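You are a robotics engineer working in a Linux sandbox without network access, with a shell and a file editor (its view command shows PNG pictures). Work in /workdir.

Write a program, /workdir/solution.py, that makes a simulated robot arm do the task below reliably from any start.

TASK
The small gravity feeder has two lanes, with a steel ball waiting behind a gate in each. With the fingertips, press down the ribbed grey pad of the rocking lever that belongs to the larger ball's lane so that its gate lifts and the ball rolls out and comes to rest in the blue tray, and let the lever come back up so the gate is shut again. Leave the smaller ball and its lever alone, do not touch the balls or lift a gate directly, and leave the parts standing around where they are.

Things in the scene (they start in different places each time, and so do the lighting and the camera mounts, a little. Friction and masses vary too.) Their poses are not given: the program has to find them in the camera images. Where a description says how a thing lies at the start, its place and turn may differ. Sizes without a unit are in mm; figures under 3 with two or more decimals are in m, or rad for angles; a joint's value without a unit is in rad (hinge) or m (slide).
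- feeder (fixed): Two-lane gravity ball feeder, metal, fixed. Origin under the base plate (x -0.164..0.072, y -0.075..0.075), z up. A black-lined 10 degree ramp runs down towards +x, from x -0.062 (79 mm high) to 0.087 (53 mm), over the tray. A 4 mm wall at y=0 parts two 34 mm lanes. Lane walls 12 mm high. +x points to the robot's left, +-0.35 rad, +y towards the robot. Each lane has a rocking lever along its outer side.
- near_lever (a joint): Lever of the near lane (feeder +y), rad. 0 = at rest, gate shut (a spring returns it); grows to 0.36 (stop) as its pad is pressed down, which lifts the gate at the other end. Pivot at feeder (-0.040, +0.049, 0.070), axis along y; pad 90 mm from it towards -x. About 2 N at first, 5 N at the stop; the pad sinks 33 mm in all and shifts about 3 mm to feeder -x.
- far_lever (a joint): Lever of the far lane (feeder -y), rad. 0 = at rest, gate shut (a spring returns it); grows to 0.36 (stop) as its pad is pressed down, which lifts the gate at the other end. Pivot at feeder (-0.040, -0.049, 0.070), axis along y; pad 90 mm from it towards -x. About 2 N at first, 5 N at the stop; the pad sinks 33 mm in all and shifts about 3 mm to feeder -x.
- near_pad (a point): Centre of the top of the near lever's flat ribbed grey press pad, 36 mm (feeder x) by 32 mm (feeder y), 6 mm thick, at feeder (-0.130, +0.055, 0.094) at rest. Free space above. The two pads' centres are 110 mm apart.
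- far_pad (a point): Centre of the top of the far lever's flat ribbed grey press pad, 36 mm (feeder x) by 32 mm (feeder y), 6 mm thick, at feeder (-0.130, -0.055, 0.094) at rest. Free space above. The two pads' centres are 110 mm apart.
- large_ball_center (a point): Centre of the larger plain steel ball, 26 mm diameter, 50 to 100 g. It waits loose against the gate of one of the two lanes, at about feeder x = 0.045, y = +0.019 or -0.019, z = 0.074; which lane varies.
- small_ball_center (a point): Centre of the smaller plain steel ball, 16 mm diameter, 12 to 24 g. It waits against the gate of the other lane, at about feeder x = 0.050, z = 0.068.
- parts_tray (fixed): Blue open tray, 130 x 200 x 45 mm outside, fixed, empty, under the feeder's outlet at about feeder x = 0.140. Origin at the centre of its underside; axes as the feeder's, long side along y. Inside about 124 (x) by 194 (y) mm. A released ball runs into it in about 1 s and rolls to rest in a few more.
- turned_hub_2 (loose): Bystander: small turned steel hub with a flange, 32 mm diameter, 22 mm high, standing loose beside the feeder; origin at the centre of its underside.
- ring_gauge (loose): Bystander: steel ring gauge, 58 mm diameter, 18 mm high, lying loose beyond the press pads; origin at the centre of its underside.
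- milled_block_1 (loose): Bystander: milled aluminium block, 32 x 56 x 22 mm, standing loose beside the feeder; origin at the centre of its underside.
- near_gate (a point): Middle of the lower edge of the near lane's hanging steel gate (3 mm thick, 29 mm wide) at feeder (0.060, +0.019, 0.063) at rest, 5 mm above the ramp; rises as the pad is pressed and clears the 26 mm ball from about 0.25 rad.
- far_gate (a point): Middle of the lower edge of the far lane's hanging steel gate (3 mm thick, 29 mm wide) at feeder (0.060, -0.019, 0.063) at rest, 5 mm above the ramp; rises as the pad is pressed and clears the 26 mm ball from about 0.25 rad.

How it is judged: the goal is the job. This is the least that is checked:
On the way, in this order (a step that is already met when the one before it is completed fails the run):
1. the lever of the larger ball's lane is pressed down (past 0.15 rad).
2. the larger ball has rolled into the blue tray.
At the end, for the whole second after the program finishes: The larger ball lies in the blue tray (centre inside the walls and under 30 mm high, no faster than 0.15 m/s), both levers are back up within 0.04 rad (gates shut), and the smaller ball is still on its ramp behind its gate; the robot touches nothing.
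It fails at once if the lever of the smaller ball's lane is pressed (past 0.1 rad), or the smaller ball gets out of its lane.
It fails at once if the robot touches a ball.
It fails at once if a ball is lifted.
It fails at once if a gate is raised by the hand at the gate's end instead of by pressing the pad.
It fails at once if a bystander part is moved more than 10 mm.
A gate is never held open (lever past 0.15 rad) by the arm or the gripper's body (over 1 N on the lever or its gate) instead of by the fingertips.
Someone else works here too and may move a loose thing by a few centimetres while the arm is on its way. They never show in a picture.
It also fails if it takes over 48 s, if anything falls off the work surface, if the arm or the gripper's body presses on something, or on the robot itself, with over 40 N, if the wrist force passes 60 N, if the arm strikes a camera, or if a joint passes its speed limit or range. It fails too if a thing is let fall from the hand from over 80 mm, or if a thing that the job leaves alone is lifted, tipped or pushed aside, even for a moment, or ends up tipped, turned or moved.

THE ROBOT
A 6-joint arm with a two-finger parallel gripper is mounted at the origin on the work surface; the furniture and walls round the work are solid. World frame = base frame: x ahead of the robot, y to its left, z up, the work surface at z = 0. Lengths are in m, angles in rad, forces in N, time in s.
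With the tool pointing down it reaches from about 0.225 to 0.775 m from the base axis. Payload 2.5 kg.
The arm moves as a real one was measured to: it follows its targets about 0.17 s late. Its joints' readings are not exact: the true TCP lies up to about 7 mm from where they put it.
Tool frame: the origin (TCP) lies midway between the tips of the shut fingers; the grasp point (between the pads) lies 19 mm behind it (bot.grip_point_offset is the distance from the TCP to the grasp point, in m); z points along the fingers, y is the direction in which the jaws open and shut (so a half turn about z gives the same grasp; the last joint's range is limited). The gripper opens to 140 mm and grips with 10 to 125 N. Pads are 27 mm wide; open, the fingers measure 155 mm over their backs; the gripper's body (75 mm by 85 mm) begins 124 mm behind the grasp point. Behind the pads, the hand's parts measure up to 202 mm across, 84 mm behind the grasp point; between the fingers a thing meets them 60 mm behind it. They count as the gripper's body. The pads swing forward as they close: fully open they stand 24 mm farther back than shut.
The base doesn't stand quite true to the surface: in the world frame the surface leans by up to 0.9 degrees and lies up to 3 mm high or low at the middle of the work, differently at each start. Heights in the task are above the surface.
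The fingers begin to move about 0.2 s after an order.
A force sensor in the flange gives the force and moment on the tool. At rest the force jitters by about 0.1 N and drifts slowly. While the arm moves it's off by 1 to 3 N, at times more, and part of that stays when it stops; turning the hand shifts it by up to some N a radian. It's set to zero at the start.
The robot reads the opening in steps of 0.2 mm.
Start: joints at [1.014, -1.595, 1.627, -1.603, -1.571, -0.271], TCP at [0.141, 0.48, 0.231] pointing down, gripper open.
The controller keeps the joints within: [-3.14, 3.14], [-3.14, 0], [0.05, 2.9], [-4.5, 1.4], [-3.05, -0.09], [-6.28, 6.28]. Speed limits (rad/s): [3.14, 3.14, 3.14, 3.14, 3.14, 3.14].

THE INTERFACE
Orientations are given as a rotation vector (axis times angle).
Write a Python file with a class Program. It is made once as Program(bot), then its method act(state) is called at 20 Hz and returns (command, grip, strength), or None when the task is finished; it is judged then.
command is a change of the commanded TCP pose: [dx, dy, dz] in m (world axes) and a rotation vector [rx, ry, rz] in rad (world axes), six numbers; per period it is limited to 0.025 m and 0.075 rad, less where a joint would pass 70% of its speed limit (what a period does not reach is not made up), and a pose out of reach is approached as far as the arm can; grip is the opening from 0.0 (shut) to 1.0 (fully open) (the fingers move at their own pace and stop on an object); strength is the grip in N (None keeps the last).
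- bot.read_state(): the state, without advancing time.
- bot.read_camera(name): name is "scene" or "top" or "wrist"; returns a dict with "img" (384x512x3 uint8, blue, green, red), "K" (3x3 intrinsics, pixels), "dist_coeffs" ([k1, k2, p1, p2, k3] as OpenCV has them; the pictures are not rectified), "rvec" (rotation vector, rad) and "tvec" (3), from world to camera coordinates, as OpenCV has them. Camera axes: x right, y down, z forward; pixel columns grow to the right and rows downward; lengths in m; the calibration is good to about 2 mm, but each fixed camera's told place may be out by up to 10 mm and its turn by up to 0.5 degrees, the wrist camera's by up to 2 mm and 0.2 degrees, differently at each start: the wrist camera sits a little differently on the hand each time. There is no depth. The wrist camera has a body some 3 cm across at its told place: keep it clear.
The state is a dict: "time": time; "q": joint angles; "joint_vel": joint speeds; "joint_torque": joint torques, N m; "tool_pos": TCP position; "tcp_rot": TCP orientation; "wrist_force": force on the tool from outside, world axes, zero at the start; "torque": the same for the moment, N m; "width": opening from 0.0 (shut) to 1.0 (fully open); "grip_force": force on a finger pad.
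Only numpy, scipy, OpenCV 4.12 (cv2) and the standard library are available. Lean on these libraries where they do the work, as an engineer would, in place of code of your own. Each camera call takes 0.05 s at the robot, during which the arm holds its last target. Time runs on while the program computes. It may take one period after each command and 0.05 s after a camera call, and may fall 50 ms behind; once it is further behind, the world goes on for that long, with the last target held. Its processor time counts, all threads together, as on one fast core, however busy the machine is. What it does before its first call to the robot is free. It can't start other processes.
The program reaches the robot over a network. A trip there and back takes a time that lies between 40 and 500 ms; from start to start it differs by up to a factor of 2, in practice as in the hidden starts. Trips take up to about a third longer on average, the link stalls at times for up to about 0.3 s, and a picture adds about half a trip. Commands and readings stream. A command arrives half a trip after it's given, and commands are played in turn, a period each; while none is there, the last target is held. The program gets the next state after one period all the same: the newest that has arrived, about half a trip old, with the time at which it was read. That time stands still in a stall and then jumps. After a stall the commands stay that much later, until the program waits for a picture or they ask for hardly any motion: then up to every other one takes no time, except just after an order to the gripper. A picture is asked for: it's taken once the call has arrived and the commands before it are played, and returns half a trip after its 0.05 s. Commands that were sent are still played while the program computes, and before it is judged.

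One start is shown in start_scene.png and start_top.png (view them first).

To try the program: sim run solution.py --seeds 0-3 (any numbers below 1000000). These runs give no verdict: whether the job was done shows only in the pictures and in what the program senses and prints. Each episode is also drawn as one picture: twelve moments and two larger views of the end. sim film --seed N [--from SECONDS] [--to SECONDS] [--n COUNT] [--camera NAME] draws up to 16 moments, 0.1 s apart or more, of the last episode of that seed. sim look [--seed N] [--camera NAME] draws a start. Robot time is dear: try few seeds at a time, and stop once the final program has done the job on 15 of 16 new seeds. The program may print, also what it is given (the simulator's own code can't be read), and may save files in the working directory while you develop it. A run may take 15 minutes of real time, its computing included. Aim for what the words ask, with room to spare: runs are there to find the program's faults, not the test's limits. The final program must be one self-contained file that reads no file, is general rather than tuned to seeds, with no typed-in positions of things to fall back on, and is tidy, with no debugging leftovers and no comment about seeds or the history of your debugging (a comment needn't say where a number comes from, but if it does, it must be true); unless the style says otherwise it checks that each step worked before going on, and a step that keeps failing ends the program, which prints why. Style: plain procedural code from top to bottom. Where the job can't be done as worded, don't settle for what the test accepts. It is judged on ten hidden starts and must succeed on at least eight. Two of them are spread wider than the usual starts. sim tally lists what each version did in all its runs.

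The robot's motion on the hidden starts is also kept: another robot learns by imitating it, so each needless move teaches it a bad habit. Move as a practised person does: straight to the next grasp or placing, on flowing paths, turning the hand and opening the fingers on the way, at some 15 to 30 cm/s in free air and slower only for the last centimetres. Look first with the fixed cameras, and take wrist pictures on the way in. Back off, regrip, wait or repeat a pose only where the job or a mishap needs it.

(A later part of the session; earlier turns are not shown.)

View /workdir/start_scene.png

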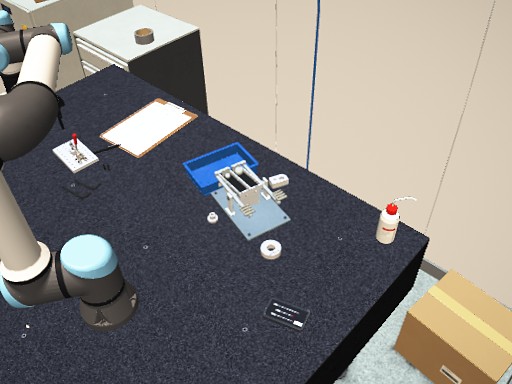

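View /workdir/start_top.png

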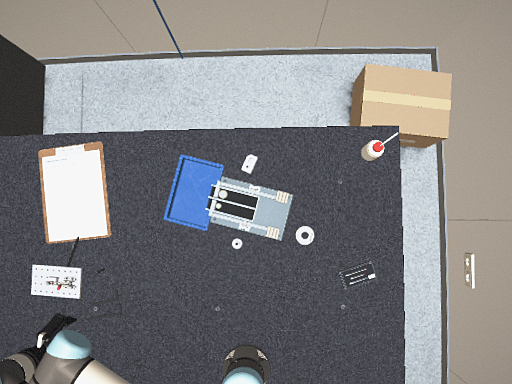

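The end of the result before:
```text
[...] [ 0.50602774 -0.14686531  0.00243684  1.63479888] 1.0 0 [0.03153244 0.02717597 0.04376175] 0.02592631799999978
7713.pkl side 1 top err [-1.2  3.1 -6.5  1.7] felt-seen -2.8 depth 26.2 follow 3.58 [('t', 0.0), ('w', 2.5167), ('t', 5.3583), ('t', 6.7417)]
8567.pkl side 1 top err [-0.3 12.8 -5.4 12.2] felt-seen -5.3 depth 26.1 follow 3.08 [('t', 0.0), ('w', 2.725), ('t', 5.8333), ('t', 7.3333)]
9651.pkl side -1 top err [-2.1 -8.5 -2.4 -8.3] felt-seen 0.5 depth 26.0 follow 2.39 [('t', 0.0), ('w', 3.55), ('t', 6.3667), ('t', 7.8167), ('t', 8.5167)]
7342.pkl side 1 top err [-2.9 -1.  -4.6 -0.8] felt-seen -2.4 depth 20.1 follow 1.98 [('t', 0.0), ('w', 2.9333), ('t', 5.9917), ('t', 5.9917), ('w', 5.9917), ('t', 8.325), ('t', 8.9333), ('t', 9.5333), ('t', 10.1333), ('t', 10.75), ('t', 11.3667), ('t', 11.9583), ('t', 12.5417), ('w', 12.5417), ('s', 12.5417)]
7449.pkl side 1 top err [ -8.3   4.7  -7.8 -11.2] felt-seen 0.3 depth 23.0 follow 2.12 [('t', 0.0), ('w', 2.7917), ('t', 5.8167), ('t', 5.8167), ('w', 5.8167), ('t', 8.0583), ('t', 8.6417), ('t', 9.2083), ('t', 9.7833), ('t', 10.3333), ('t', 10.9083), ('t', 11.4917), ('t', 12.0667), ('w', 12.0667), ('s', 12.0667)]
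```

```bash
cd /workdir; cat solution.py; sim run solution.py --seeds 200-203
```

```text
"""Release the larger ball of a two-lane gravity feeder by pressing its lever's pad.

The top camera finds the feeder and the larger ball's lane, one wrist picture on the way
in places the pad, and the shut fingertips press it. The felt touch sets the stroke's depth.

A feeder pose is [x, y, z, yaw] in the world. A side is +1 (near lane) or -1 (far lane).
"""
import cv2
import numpy as np
from scipy.interpolate import BPoly, interp1d
from scipy.ndimage import gaussian_filter1d, map_coordinates
from scipy.optimize import least_squares
from scipy.spatial.transform import Rotation

# Dimensions in the feeder's frame, m.
TRAY_X, TRAY_SIZE, TRAY_HEIGHT = 0.140, np.array([0.130, 0.200]), 0.045
RAMP_START, RAMP_TOP, RAMP_SLOPE = -0.062, 0.079, np.tan(np.radians(10))
LANE_INNER, LANE_OUTER, WALL_HEIGHT = 0.002, 0.036, 0.012
GATE_BAR_X, GATE_BAR_Z = 0.0705, 0.088
PAD_X, PAD_Y, PAD_Z = -0.130, 0.055, 0.094
PAD_HALF_Y, GROOVE_PITCH, GROOVE_WIDTH = 0.016, 0.010, 0.002
PIVOT_X, PIVOT_Z = -0.040, 0.070
BALL_RADIUS = 0.013

# Where the TCP goes in the feeder's frame, m.
LOOK_X, LOOK_Z = -0.075, 0.195
PRESS_X = -0.134
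FINGER_HALF_WIDTH = 0.0135
CLEARANCE = 0.050

# Stroke, m. Pressed at PRESS_X, the gate clears the ball at 0.021 and the lever's stop is at 0.030.
FULL_DEPTH = 0.0265
UNFELT_DEPTH = 0.023  # as long as only the camera has told the pad's height

PERIOD, ROLL_TIME = 0.05, 0.5  # s
TRAVEL_SPEED, PRESS_SPEED, RELEASE_SPEED = 0.29, 0.035, 0.05  # m/s
ACCELERATION = 0.6  # m/s^2
GRIP_STRENGTH, TOUCH_FORCE, FORCE_LIMIT = 40, 1.2, 25  # N
ATTEMPTS = 3


class StepFailed(Exception):
    """A step did not work; the message says why."""


# ---------------------------------------------------------------- geometry

def to_world(pose, points):
    return Rotation.from_euler("z", pose[3]).apply(points) + pose[:3]


def ramp_height(x):
    return RAMP_TOP - (x - RAMP_START) * RAMP_SLOPE


def project(shot, points):
    """Pixels of world points."""
    local = Rotation.from_rotvec(shot["rvec"]).apply(points) + shot["tvec"]
    pixels, _ = cv2.projectPoints(local, np.zeros(3), np.zeros(3), shot["K"], shot["dist_coeffs"])
    return pixels.reshape(-1, 2)


def back_project(shot, pixels, height):
    """World points at the given height that are seen at the pixels."""
    pixels = np.asarray(pixels, float).reshape(-1, 1, 2)
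    flat = cv2.undistortPoints(pixels, shot["K"], shot["dist_coeffs"]).reshape(-1, 2)
    to_base = Rotation.from_rotvec(shot["rvec"]).inv()
    eye = to_base.apply(-shot["tvec"])
    rays = to_base.apply(np.c_[flat, np.ones(len(flat))])
    return eye + rays * (height - eye[2]) / rays[:, 2:]


def grey_at(shot, pixels):
    """Grey levels at the pixels; NaN outside the picture."""
    grey = cv2.cvtColor(shot["img"], cv2.COLOR_BGR2GRAY).astype(np.float32)
    return map_coordinates(grey, [pixels[..., 1], pixels[..., 0]], order=1, cval=np.nan)


def plan_view(shot, pose, xs, ys, height):
    """Grey levels on a grid in the feeder's frame (rows along x), at height(x)."""
    x, y = (grid.ravel() for grid in np.meshgrid(xs, ys, indexing="ij"))
    pixels = project(shot, to_world(pose, np.c_[x, y, height(x)]))
    return grey_at(shot, pixels).reshape(len(xs), len(ys))


# ---------------------------------------------------------------- perception

def blue_mask(shot):
    return cv2.inRange(cv2.cvtColor(shot["img"], cv2.COLOR_BGR2HSV), (98, 110, 35), (125, 255, 255))


def find_tray(shot):
    """Rough feeder pose from the blue patch that has the tray's size."""
    mask = cv2.morphologyEx(blue_mask(shot), cv2.MORPH_CLOSE, np.ones((3, 3), np.uint8))
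    mask = cv2.morphologyEx(mask, cv2.MORPH_OPEN, np.ones((5, 5), np.uint8))
    best, best_misfit = None, 0.05
    for outline in cv2.findContours(mask, cv2.RETR_EXTERNAL, cv2.CHAIN_APPROX_NONE)[0]:
        rim = back_project(shot, outline, TRAY_HEIGHT)[:, :2]
        centre, size, angle = cv2.minAreaRect((rim * 1000).astype(np.float32))
        misfit = np.abs(np.sort(size) / 1000 - TRAY_SIZE).sum()
        if misfit < best_misfit:
            yaw = np.radians(angle + 90 * (size[0] > size[1])) % np.pi
            origin = np.array(centre) / 1000 - TRAY_X * np.array([np.cos(yaw), np.sin(yaw)])
            best, best_misfit = np.r_[origin, 0.0, yaw], misfit
    if best is None:
        raise StepFailed("the blue tray is not in the picture")
    return best


def match_lanes(shot, pose):
    """Shift the pose to where the two black lanes lie between their bright walls."""
    cell, reach = 0.002, 20
    xs, ys = np.arange(-38, 15) * cell, np.arange(-25, 26) * cell
    in_lane = np.outer(xs > RAMP_START, (abs(ys) > LANE_INNER + cell / 2) & (abs(ys) < LANE_OUTER))
    template = cv2.GaussianBlur(1 - in_lane.astype(np.float32), (0, 0), 0.8)
    view = plan_view(shot, pose, np.arange(-38 - reach, 15 + reach) * cell,
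                     np.arange(-25 - reach, 26 + reach) * cell, ramp_height)
    scores = cv2.matchTemplate(np.nan_to_num(view), template, cv2.TM_CCOEFF_NORMED)
    _, score, _, (column, row) = cv2.minMaxLoc(scores)
    if score < 0.5:
        raise StepFailed(f"the feeder's lanes are not in the picture (match {score:.2f})")
    return np.r_[to_world(pose, [(row - reach) * cell, (column - reach) * cell, 0.0]), pose[3]]


def edge(start, end, towards_bright, count):
    """Rows of [point, unit vector to the brighter side] along a straight edge."""
    return np.c_[np.linspace(start, end, count), np.tile(towards_bright, (count, 1))]


def feeder_edges(side):
    """Edges in view when the hand hovers over this side's lever.

    Only edges with a dark ground right behind them are used: a wall's face may be lit or shaded.
    """
    pad_y, rim_y = -side * PAD_Y, -side * (PAD_Y + PAD_HALF_Y)
    edges = [edge((PAD_X - 0.013, rim_y, PAD_Z), (PAD_X + 0.013, rim_y, PAD_Z), (0, side, 0), 12)]
    for y in (side * LANE_OUTER, -side * LANE_INNER):
        ends = [(x, y, ramp_height(x) + WALL_HEIGHT) for x in (-0.055, 0.025)]
        edges.append(edge(*ends, (0, side, 0), 14))
    for way in (1, -1):
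        edges.append(edge((GATE_BAR_X, way * 0.010, GATE_BAR_Z), (GATE_BAR_X, way * 0.028, GATE_BAR_Z), (-1, 0, 0), 8))
        for x in PAD_X + GROOVE_PITCH * np.array([-1, 0, 1]) + way * GROOVE_WIDTH / 2:
            edges.append(edge((x, pad_y - 0.010, PAD_Z), (x, pad_y + 0.010, PAD_Z), (way, 0, 0), 5))
    return np.vstack(edges)


def find_edges(shot, pose, edges, reach):
    """Search across each edge, up to reach pixels: found pixels, search directions, validity."""
    pixels = project(shot, to_world(pose, edges[:, :3]))
    across = project(shot, to_world(pose, edges[:, :3] + 0.001 * edges[:, 3:])) - pixels
    across /= np.linalg.norm(across, axis=1, keepdims=True)
    steps = np.arange(-reach - 2, reach + 2.1, 0.25)
    profiles = grey_at(shot, pixels[:, None] + steps[:, None] * across[:, None])
    rise = np.nan_to_num(gaussian_filter1d(profiles, 2, axis=1, order=1)) * (abs(steps) <= reach)
    return pixels + steps[rise.argmax(axis=1), None] * across, across, rise.max(axis=1) > 3


def fit_edges(shot, pose, edges):
    """Move the pose so that the edges fall on those in the picture. Also returns the share that do."""
    for reach in (6, 4, 2):
        found, across, seen = find_edges(shot, pose, edges, reach)
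        if seen.mean() < 0.3:
            return pose, 0.0

        def misfit(candidate):
            return ((project(shot, to_world(candidate, edges[:, :3])) - found) * across).sum(axis=1)[seen]

        fit = least_squares(misfit, pose, loss="soft_l1", f_scale=0.5, x_scale=[1, 1, 3, 10], max_nfev=10)
        pose = fit.x
    return pose, np.sum(abs(fit.fun) < 0.8) / len(edges)


def fit_feeder(shot, rough, side):
    """Exact feeder pose from a wrist picture, tried from several heights and turns around the rough one."""
    edges, best, best_share = feeder_edges(side), None, 0.0
    for rise, turn in ((0, 0), (0.007, 0.02), (0.007, -0.02), (-0.007, 0.02), (-0.007, -0.02)):
        pose, share = fit_edges(shot, match_lanes(shot, rough + [0, 0, rise, turn]), edges)
        if share > best_share:
            best, best_share = pose, share
        if share > 0.92:
            break
    if best_share < 0.65:
        raise StepFailed(f"only {best_share:.0%} of the feeder's edges are where they should be")
    return best


def larger_ball_side(shot, pose):
    """The lane with the larger ball, by how much bright steel shows at each waiting place."""
    xs, ys = np.arange(0.026, 0.052, 0.001), np.arange(0.009, 0.0295, 0.001)
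    bright = {}
    for side in (1, -1):
        lining = plan_view(shot, pose, xs - 0.05, side * ys, ramp_height)
        place = plan_view(shot, pose, xs, side * ys, lambda x: ramp_height(x) + BALL_RADIUS)
        bright[side] = np.nanmean(place) - np.nanmedian(lining)
    side = max(bright, key=bright.get)
    if not bright[side] > max(1.3 * bright[-side], 15):
        raise StepFailed("cannot tell which ball is the larger")
    return side


def ball_in_tray(empty, shot, pose):
    """World position of a ball-sized patch that has covered the tray's blue, or None."""
    corners = np.array([[-1, -1], [-1, 1], [1, 1], [1, -1]]) * (TRAY_SIZE / 2 - 0.003) + [TRAY_X, 0]
    outline = project(shot, to_world(pose, np.c_[corners, np.full(4, TRAY_HEIGHT)]))
    inside = cv2.fillConvexPoly(np.zeros(shot["img"].shape[:2], np.uint8), np.round(outline).astype(np.int32), 255)
    covered = inside & blue_mask(empty) & ~blue_mask(shot)
    covered = cv2.morphologyEx(covered, cv2.MORPH_OPEN, np.ones((3, 3), np.uint8))
    _, _, stats, centres = cv2.connectedComponentsWithStats(covered)
    span = project(shot, to_world(pose, [[TRAY_X, 0, BALL_RADIUS], [TRAY_X, BALL_RADIUS, BALL_RADIUS]]))
    share = stats[:, cv2.CC_STAT_AREA] / (np.pi * np.sum((span[1] - span[0]) ** 2))
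    best = np.argmin(abs(share - 1))
    if not 0.25 < share[best] < 1.8:
        return None
    return back_project(shot, centres[best], BALL_RADIUS)[0]


def felt_pad_height(trace, expected):
    """Height at which the upward force stepped up in a descent's (height, force) trace, or None."""
    heights, forces = np.array(list(trace.values())).T
    for i in range(3, len(heights) - 1):
        step = forces[i:i + 2].min() - np.median(forces[max(i - 5, 0):i])
        if heights[i] < expected + 0.008 and step > TOUCH_FORCE:
            # The touch lies between two readings, which are far apart after a stall of the link.
            margin = min(0.001, (heights[i - 1] - heights[i]) / 2)
            return np.clip(expected, heights[i] + margin, heights[i - 1] - margin)
    return None


def lever_followed(trace, pad_height):
    """Whether the pad kept pushing on the rising fingertips until it was nearly at rest."""
    heights, forces = np.array(list(trace.values())).T
    below = np.flatnonzero(heights < pad_height - 0.002)
    clear = heights > pad_height + 0.003
    if not below.size or not clear.any():
        return False
    return forces[below[-3:]].mean() - np.median(forces[clear]) > 0.5


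# ---------------------------------------------------------------- motion
# The steps below are generators: each yields one command per period and is sent the next state.
# "hand" holds the commanded TCP position and orientation, the newest state, and a trace of
# (height, upward force) readings by time.

def step_to(hand, position, turn=(0.0, 0.0, 0.0)):
    """One period's command, with the fingers shut."""
    command = np.r_[position - hand["position"], turn]
    hand["position"] = np.array(position)
    hand["rotation"] = Rotation.from_rotvec(turn) * hand["rotation"]
    state = hand["state"] = yield command, 0.0, GRIP_STRENGTH
    hand["trace"][state["time"]] = state["tool_pos"][2], state["wrist_force"][2]


def hold(hand, seconds):
    for _ in range(round(seconds / PERIOD)):
        yield from step_to(hand, hand["position"])


def glide(hand, points, rotation=None, start_speed=0.0, end_speed=0.0):
    """Follow the Bezier curve from the present position by the points, turning on the way."""
    controls = np.vstack([hand["position"], points])
    path = BPoly(controls[:, None], [0, 1])((1 - np.cos(np.linspace(0, np.pi, 200))) / 2)
    along = np.r_[0, np.cumsum(np.linalg.norm(np.diff(path, axis=0), axis=1))]
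    if along[-1] < 0.001:
        yield from hold(hand, PERIOD)
        return
    speed = np.minimum(np.sqrt(start_speed ** 2 + 2 * ACCELERATION * along),
                       np.sqrt(end_speed ** 2 + 2 * ACCELERATION * (along[-1] - along))).clip(max=TRAVEL_SPEED)
    times = np.r_[0, np.cumsum(2 * np.diff(along) / (speed[1:] + speed[:-1]))]
    ticks = np.linspace(0, times[-1], int(np.ceil(times[-1] / PERIOD)) + 1)
    turn = np.zeros(3) if rotation is None else (rotation * hand["rotation"].inv()).as_rotvec()
    shares = np.diff(np.interp(ticks, times, along)) / along[-1]
    for position, share in zip(interp1d(times, path, axis=0)(ticks[1:]), shares):
        yield from step_to(hand, position, turn * share)


def pointing_down(pose):
    """Hand orientation with the wrist camera over the ramp."""
    return Rotation.from_euler("xz", [np.pi, pose[3]])


def on_stroke(pad, yaw, depth):
    """TCP position at a depth below the pad's rest: the fingertips' leading edge follows the lever's arc."""
    arm, rise = PIVOT_X - PRESS_X - FINGER_HALF_WIDTH, PAD_Z - PIVOT_Z
    shift = np.sqrt(arm ** 2 + rise ** 2 - (rise - max(depth, 0)) ** 2) - arm
    return pad - [shift * np.cos(yaw), shift * np.sin(yaw), depth]


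def press(hand, pad, yaw, extra_depth):
    """Press the pad until its gate is wide open. Returns the pad's rest position, its height as felt."""
    hand["trace"] = {}
    pad, touch, waited = pad.copy(), None, 0.0
    while waited < (ROLL_TIME if touch is not None else 2 * ROLL_TIME):
        depth = pad[2] - hand["position"][2]
        remaining = (FULL_DEPTH if touch is not None else UNFELT_DEPTH) + extra_depth - depth
        sink = np.clip(0.5 * remaining, -PRESS_SPEED * PERIOD, PRESS_SPEED * PERIOD)
        yield from step_to(hand, on_stroke(pad, yaw, depth + sink))
        if abs(remaining) < 0.001:
            waited += PERIOD
        if np.linalg.norm(hand["state"]["wrist_force"]) > FORCE_LIMIT:
            yield from glide(hand, [pad + [0, 0, CLEARANCE]])
            raise StepFailed("the fingertips met something that does not give way")
        if touch is None:
            touch = felt_pad_height(hand["trace"], pad[2])
            if touch is not None:
                pad[2], waited = touch, 0.0
    return pad


def let_up(hand, pad, yaw):
    """Rise slowly enough for the lever to follow, then lift clear of it."""
    hand["trace"] = {}
    depth = pad[2] - hand["position"][2]
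    speed = 0.0
    while depth > -0.004:
        speed = min(speed + ACCELERATION * PERIOD, RELEASE_SPEED)
        depth -= speed * PERIOD
        yield from step_to(hand, on_stroke(pad, yaw, depth))
    yield from glide(hand, [pad + [0, 0, CLEARANCE]], start_speed=speed)


def wait_for_ball(bot, hand, empty, pose):
    """The ball's position as soon as it shows in the tray, or None if it does not come."""
    for _ in range(3):
        ball = ball_in_tray(empty, bot.read_camera("top"), pose)
        if ball is not None:
            return ball
        yield from hold(hand, 0.2)
    return None


# ---------------------------------------------------------------- the job

def release_larger_ball(bot):
    state = bot.read_state()
    hand = {"position": state["tool_pos"], "rotation": Rotation.from_rotvec(state["tcp_rot"]),
            "state": state, "trace": {}}

    # Find the feeder and the larger ball with the top camera.
    empty = bot.read_camera("top")
    tray_pose = find_tray(empty)
    pose = match_lanes(empty, tray_pose)
    side = larger_ball_side(empty, pose)

    ball, extra_depth = None, 0.0
    for attempt in range(ATTEMPTS):
        # Come in over that lever and take a close look.
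        yield from glide(hand, [to_world(pose, [LOOK_X, side * PAD_Y, LOOK_Z])], pointing_down(pose))
        yield from hold(hand, 0.1)  # the arm lags its targets, and motion blurs the picture
        shot = bot.read_camera("wrist")
        try:
            pose = match_lanes(shot, pose)
            pose = fit_feeder(shot, pose, side)
            if larger_ball_side(shot, pose) != side:
                raise StepFailed("the larger ball is not waiting in its lane")
        except StepFailed as failure:
            print(f"Close look {attempt + 1}: {failure}")
            continue

        # Curve down onto the pad, hold it down until the ball is in the tray, and let it up.
        pad = to_world(pose, [PRESS_X, side * PAD_Y, PAD_Z])
        yield from glide(hand, [pad + [0, 0, 0.060], pad + [0, 0, 0.014]], pointing_down(pose),
                         end_speed=PRESS_SPEED)
        pad = yield from press(hand, pad, pose[3], extra_depth)
        ball = yield from wait_for_ball(bot, hand, empty, tray_pose)
        yield from let_up(hand, pad, pose[3])
        if ball is not None:
            break
        print(f"Press {attempt + 1}: no ball came into the tray")
        extra_depth += 0.002
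    if ball is None:
        raise StepFailed(f"the ball was not released in {ATTEMPTS} attempts")

    # Watch until the ball lies still, and check that the lever came back.
    for _ in range(10):
        before, ball = ball, ball_in_tray(empty, bot.read_camera("top"), tray_pose)
        yield from hold(hand, PERIOD)
        if before is not None and ball is not None and np.linalg.norm(ball - before) < 0.003:
            break
        yield from hold(hand, 0.3)
    else:
        raise StepFailed("the ball was not seen to come to rest in the tray")
    if not lever_followed(hand["trace"], pad[2]):
        raise StepFailed("the lever was not felt to come back up")
    print("Done: the larger ball rests in the tray and its gate is shut.")


class Program:
    def __init__(self, bot):
        self.steps = release_larger_ball(bot)
        self.started = False

    def act(self, state):
        try:
            command = self.steps.send(state if self.started else None)
        except StopIteration:
            return None
        except StepFailed as failure:
            print(f"Stopped: {failure}")
            return None
        self.started = True
        return command
seed 200: ran (9.5 s)
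  peaks (forces smoothed over 0.04 s; joint_speed as a share of its limit): {'wrist_N': 4.52, 'joint_speed': 0.22}
  printed:
    Done: the larger ball rests in the tray and its gate is shut.
seed 201: ran (9.87 s)
  peaks (forces smoothed over 0.04 s; joint_speed as a share of its limit): {'wrist_N': 4.44, 'joint_speed': 0.27}
  printed:
    Done: the larger ball rests in the tray and its gate is shut.
seed 202: ran (10.07 s)
  peaks (forces smoothed over 0.04 s; joint_speed as a share of its limit): {'wrist_N': 4.35, 'joint_speed': 0.27}
  printed:
    Done: the larger ball rests in the tray and its gate is shut.
seed 203: ran (9.64 s)
  peaks (forces smoothed over 0.04 s; joint_speed as a share of its limit): {'wrist_N': 5.5, 'joint_speed': 0.27}
  printed:
    Done: the larger ball rests in the tray and its gate is shut.
seed 200 drawn, picture: /workdir/pics/film_16_200.png
seed 201 drawn, picture: /workdir/pics/film_16_201.png
seed 202 drawn, picture: /workdir/pics/film_16_202.png
seed 203 drawn, picture: /workdir/pics/film_16_203.png
4 run
```

```bash
cd /workdir; python3 - <<'E'
s=open('solution.py').read()
s=s.replace("LOOK_X, LOOK_Z = -0.075","LOOK_X, LOOK_Z = -0.067")
s=s.replace("            pose = match_lanes(shot, pose)\n","            pose = match_lanes(shot, pose)  # re-aims the next look, should the fit fail\n")
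s=s.replace("""        yield from hold(hand, PERIOD)
        if before""","""        yield from hold(hand, PERIOD)  # brings the force trace up to date
        if before""")
open('solution.py','w').write(s)
t=open('dev/t4.py').read()
t=t.replace("E=[];nf=0","E=[];nf=0;c=int(project(w,to_world(q,[[.058,0,.08]]))[0,1]);w=dict(w,img=w['img'][c:].copy(),K=w['K']-[[0,0,0],[0,0,c],[0,0,0]])").replace("range(40)","range(15)")
open('dev/t6.py','w').write(t)
E
python3 dev/t6.py; sim run solution.py --seeds 300-305
```

```text
[ 0.5052964  -0.14696657  0.00524604  1.62904287] 0.8023255813953488 0 [0.2451629  0.36281459 0.54008552] 0.07525820700000008
[ 0.56665884 -0.01544569  0.00465208  1.41719814] 0.813953488372093 0 [0.11483086 0.25442118 0.30929464] 0.08548370199999988
[0.5952356  0.03699967 0.00762238 1.28096395] 0.813953488372093 0 [0.36892248 1.2156803  1.49740455] 0.0924128660000001
[ 0.56700756 -0.01546679  0.00455109  1.41538841] 0.813953488372093 0 [0.18018445 0.44262209 0.67073964] 0.0887736349999999
[0.59545954 0.03710868 0.0078359  1.27996086] 0.813953488372093 0 [0.12027356 0.39603884 0.40039579] 0.09086987199999985
[0.54295278 0.13119134 0.00649801 1.36686338] 0.813953488372093 0 [0.18988032 0.53903696 0.72880675] 0.08760101200000037
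[0.58323201 0.07865647 0.00542359 1.23149904] 0.813953488372093 0 [0.11053673 0.43395524 0.54588284] 0.08946065499999989
[ 0.50602774 -0.14686531  0.00243684  1.63479888] 0.813953488372093 0 [0.04885578 0.09916032 0.15895864] 0.08554901699999995
seed 300: ran (9.35 s)
  peaks (forces smoothed over 0.04 s; joint_speed as a share of its limit): {'wrist_N': 5.68, 'joint_speed': 0.32}
  printed:
    Done: the larger ball rests in the tray and its gate is shut.
seed 301: ran (9.38 s)
  peaks (forces smoothed over 0.04 s; joint_speed as a share of its limit): {'wrist_N': 4.74, 'joint_speed': 0.29}
  printed:
    Done: the larger ball rests in the tray and its gate is shut.
seed 302: ran (10.05 s)
  peaks (forces smoothed over 0.04 s; joint_speed as a share of its limit): {'wrist_N': 5.24, 'joint_speed': 0.31}
  printed:
    Done: the larger ball rests in the tray and its gate is shut.
seed 303: ran (9.91 s)
  peaks (forces smoothed over 0.04 s; joint_speed as a share of its limit): {'wrist_N': 6.01, 'joint_speed': 0.25}
  printed:
    Done: the larger ball rests in the tray and its gate is shut.
seed 304: ran (10.03 s)
  peaks (forces smoothed over 0.04 s; joint_speed as a share of its limit): {'wrist_N': 4.64, 'joint_speed': 0.29}
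  printed:
    Done: the larger ball rests in the tray and its gate is shut.
seed 305: ran (9.63 s)
  peaks (forces smoothed over 0.04 s; joint_speed as a share of its limit): {'wrist_N': 4.49, 'joint_speed': 0.28}
  printed:
    Done: the larger ball rests in the tray and its gate is shut.
seed 300 drawn, picture: /workdir/pics/film_22_300.png
seed 301 drawn, picture: /workdir/pics/film_22_301.png
seed 302 drawn, picture: /workdir/pics/film_22_302.png
seed 303 drawn, picture: /workdir/pics/film_22_303.png
seed 304 drawn, picture: /workdir/pics/film_22_304.png
seed 305 drawn, picture: /workdir/pics/film_22_305.png
6 run
```

```bash
cd /workdir; sim run solution.py --seeds 306-310 | grep -v drawn; sim run solution.py --seeds 311-315 | grep -v drawn
python3 - <<'E'
import cv2,glob,numpy as np
T=[]
for s in range(300,316):
    im=cv2.imread(sorted(glob.glob('pics/film_*_%d.png'%s))[-1])
    T.append(np.hstack([cv2.resize(im[675:1000,270:600],(220,217)),cv2.resize(im[800:1000,720:1020],(330,217))]))
    cv2.putText(T[-1],str(s),(3,15),0,.5,(0,255,255))
T+=[T[0]*0]*2
cv2.imwrite('dev/a.png',np.vstack([np.hstack(T[i:i+3]) for i in range(0,18,3)]))
E
sim tally
```

View /workdir/dev/a.png

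```text
seed 306: ran (10.26 s)
  peaks (forces smoothed over 0.04 s; joint_speed as a share of its limit): {'wrist_N': 4.35, 'joint_speed': 0.31}
  printed:
    Done: the larger ball rests in the tray and its gate is shut.
seed 307: ran (9.58 s)
  peaks (forces smoothed over 0.04 s; joint_speed as a share of its limit): {'wrist_N': 4.71, 'joint_speed': 0.3}
  printed:
    Done: the larger ball rests in the tray and its gate is shut.
seed 308: ran (10.01 s)
  peaks (forces smoothed over 0.04 s; joint_speed as a share of its limit): {'wrist_N': 6.2, 'joint_speed': 0.31}
  printed:
    Done: the larger ball rests in the tray and its gate is shut.
seed 309: ran (9.92 s)
  peaks (forces smoothed over 0.04 s; joint_speed as a share of its limit): {'wrist_N': 4.59, 'joint_speed': 0.31}
  printed:
    Done: the larger ball rests in the tray and its gate is shut.
seed 310: ran (9.46 s)
  peaks (forces smoothed over 0.04 s; joint_speed as a share of its limit): {'wrist_N': 6.03, 'joint_speed': 0.3}
  printed:
    Done: the larger ball rests in the tray and its gate is shut.
5 run
seed 311: ran (8.79 s)
  peaks (forces smoothed over 0.04 s; joint_speed as a share of its limit): {'wrist_N': 5.12, 'joint_speed': 0.29}
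  printed:
    Done: the larger ball rests in the tray and its gate is shut.
seed 312: ran (10.42 s)
  peaks (forces smoothed over 0.04 s; joint_speed as a share of its limit): {'wrist_N': 6.32, 'joint_speed': 0.27}
  printed:
    Done: the larger ball rests in the tray and its gate is shut.
seed 313: ran (10.46 s)
  peaks (forces smoothed over 0.04 s; joint_speed as a share of its limit): {'wrist_N': 7.12, 'joint_speed': 0.28}
  printed:
    Done: the larger ball rests in the tray and its gate is shut.
seed 314: ran (8.77 s)
  peaks (forces smoothed over 0.04 s; joint_speed as a share of its limit): {'wrist_N': 6.59, 'joint_speed': 0.28}
  printed:
    Done: the larger ball rests in the tray and its gate is shut.
seed 315: ran (9.55 s)
  peaks (forces smoothed over 0.04 s; joint_speed as a share of its limit): {'wrist_N': 4.84, 'joint_speed': 0.32}
  printed:
    Done: the larger ball rests in the tray and its gate is shut.
5 run
version 1, dev/probe.py: 3 runs, on seeds 0-2; peak wrist force 0 N, highest fall 0 mm, largest shift of a thing to be left alone 0 mm
version 2, dev/probe2.py: 3 runs, on seeds 3-5; peak wrist force 1 N, highest fall 0 mm, largest shift of a thing to be left alone 0 mm
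version 3, dev/logged.py: 3 runs, on seeds 3-5; peak wrist force 9 N, highest fall 49 mm, largest shift of a thing to be left alone 0 mm
version 4, dev/logged.py: 3 runs, on seeds 3,112,118; peak wrist force 8 N, highest fall 50 mm, largest shift of a thing to be left alone 0 mm
version 5, solution.py: 4 runs, on seeds 200-203; peak wrist force 6 N, highest fall 51 mm, largest shift of a thing to be left alone 0 mm
version 6, solution.py as it stands: 16 runs, on seeds 300-315; peak wrist force 7 N, highest fall 50 mm, largest shift of a thing to be left alone 0 mm
```

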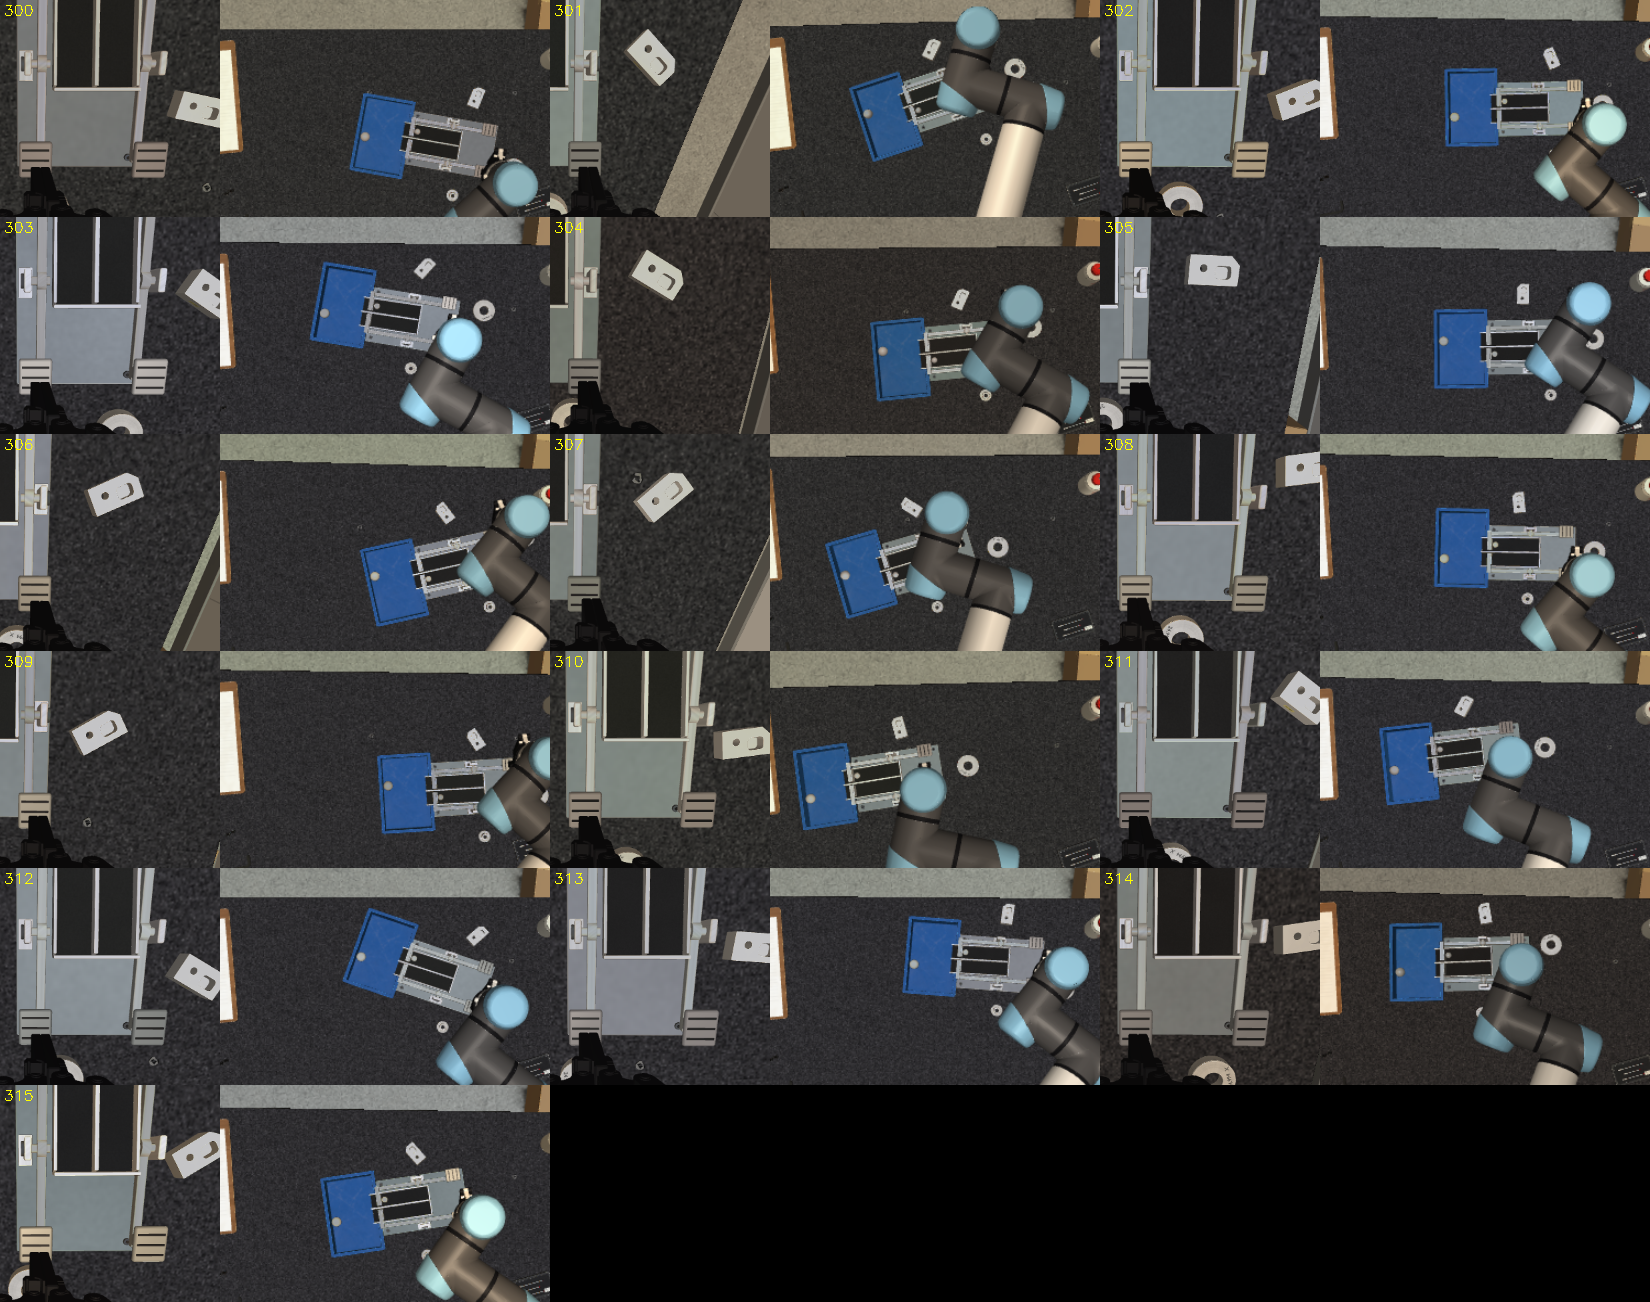

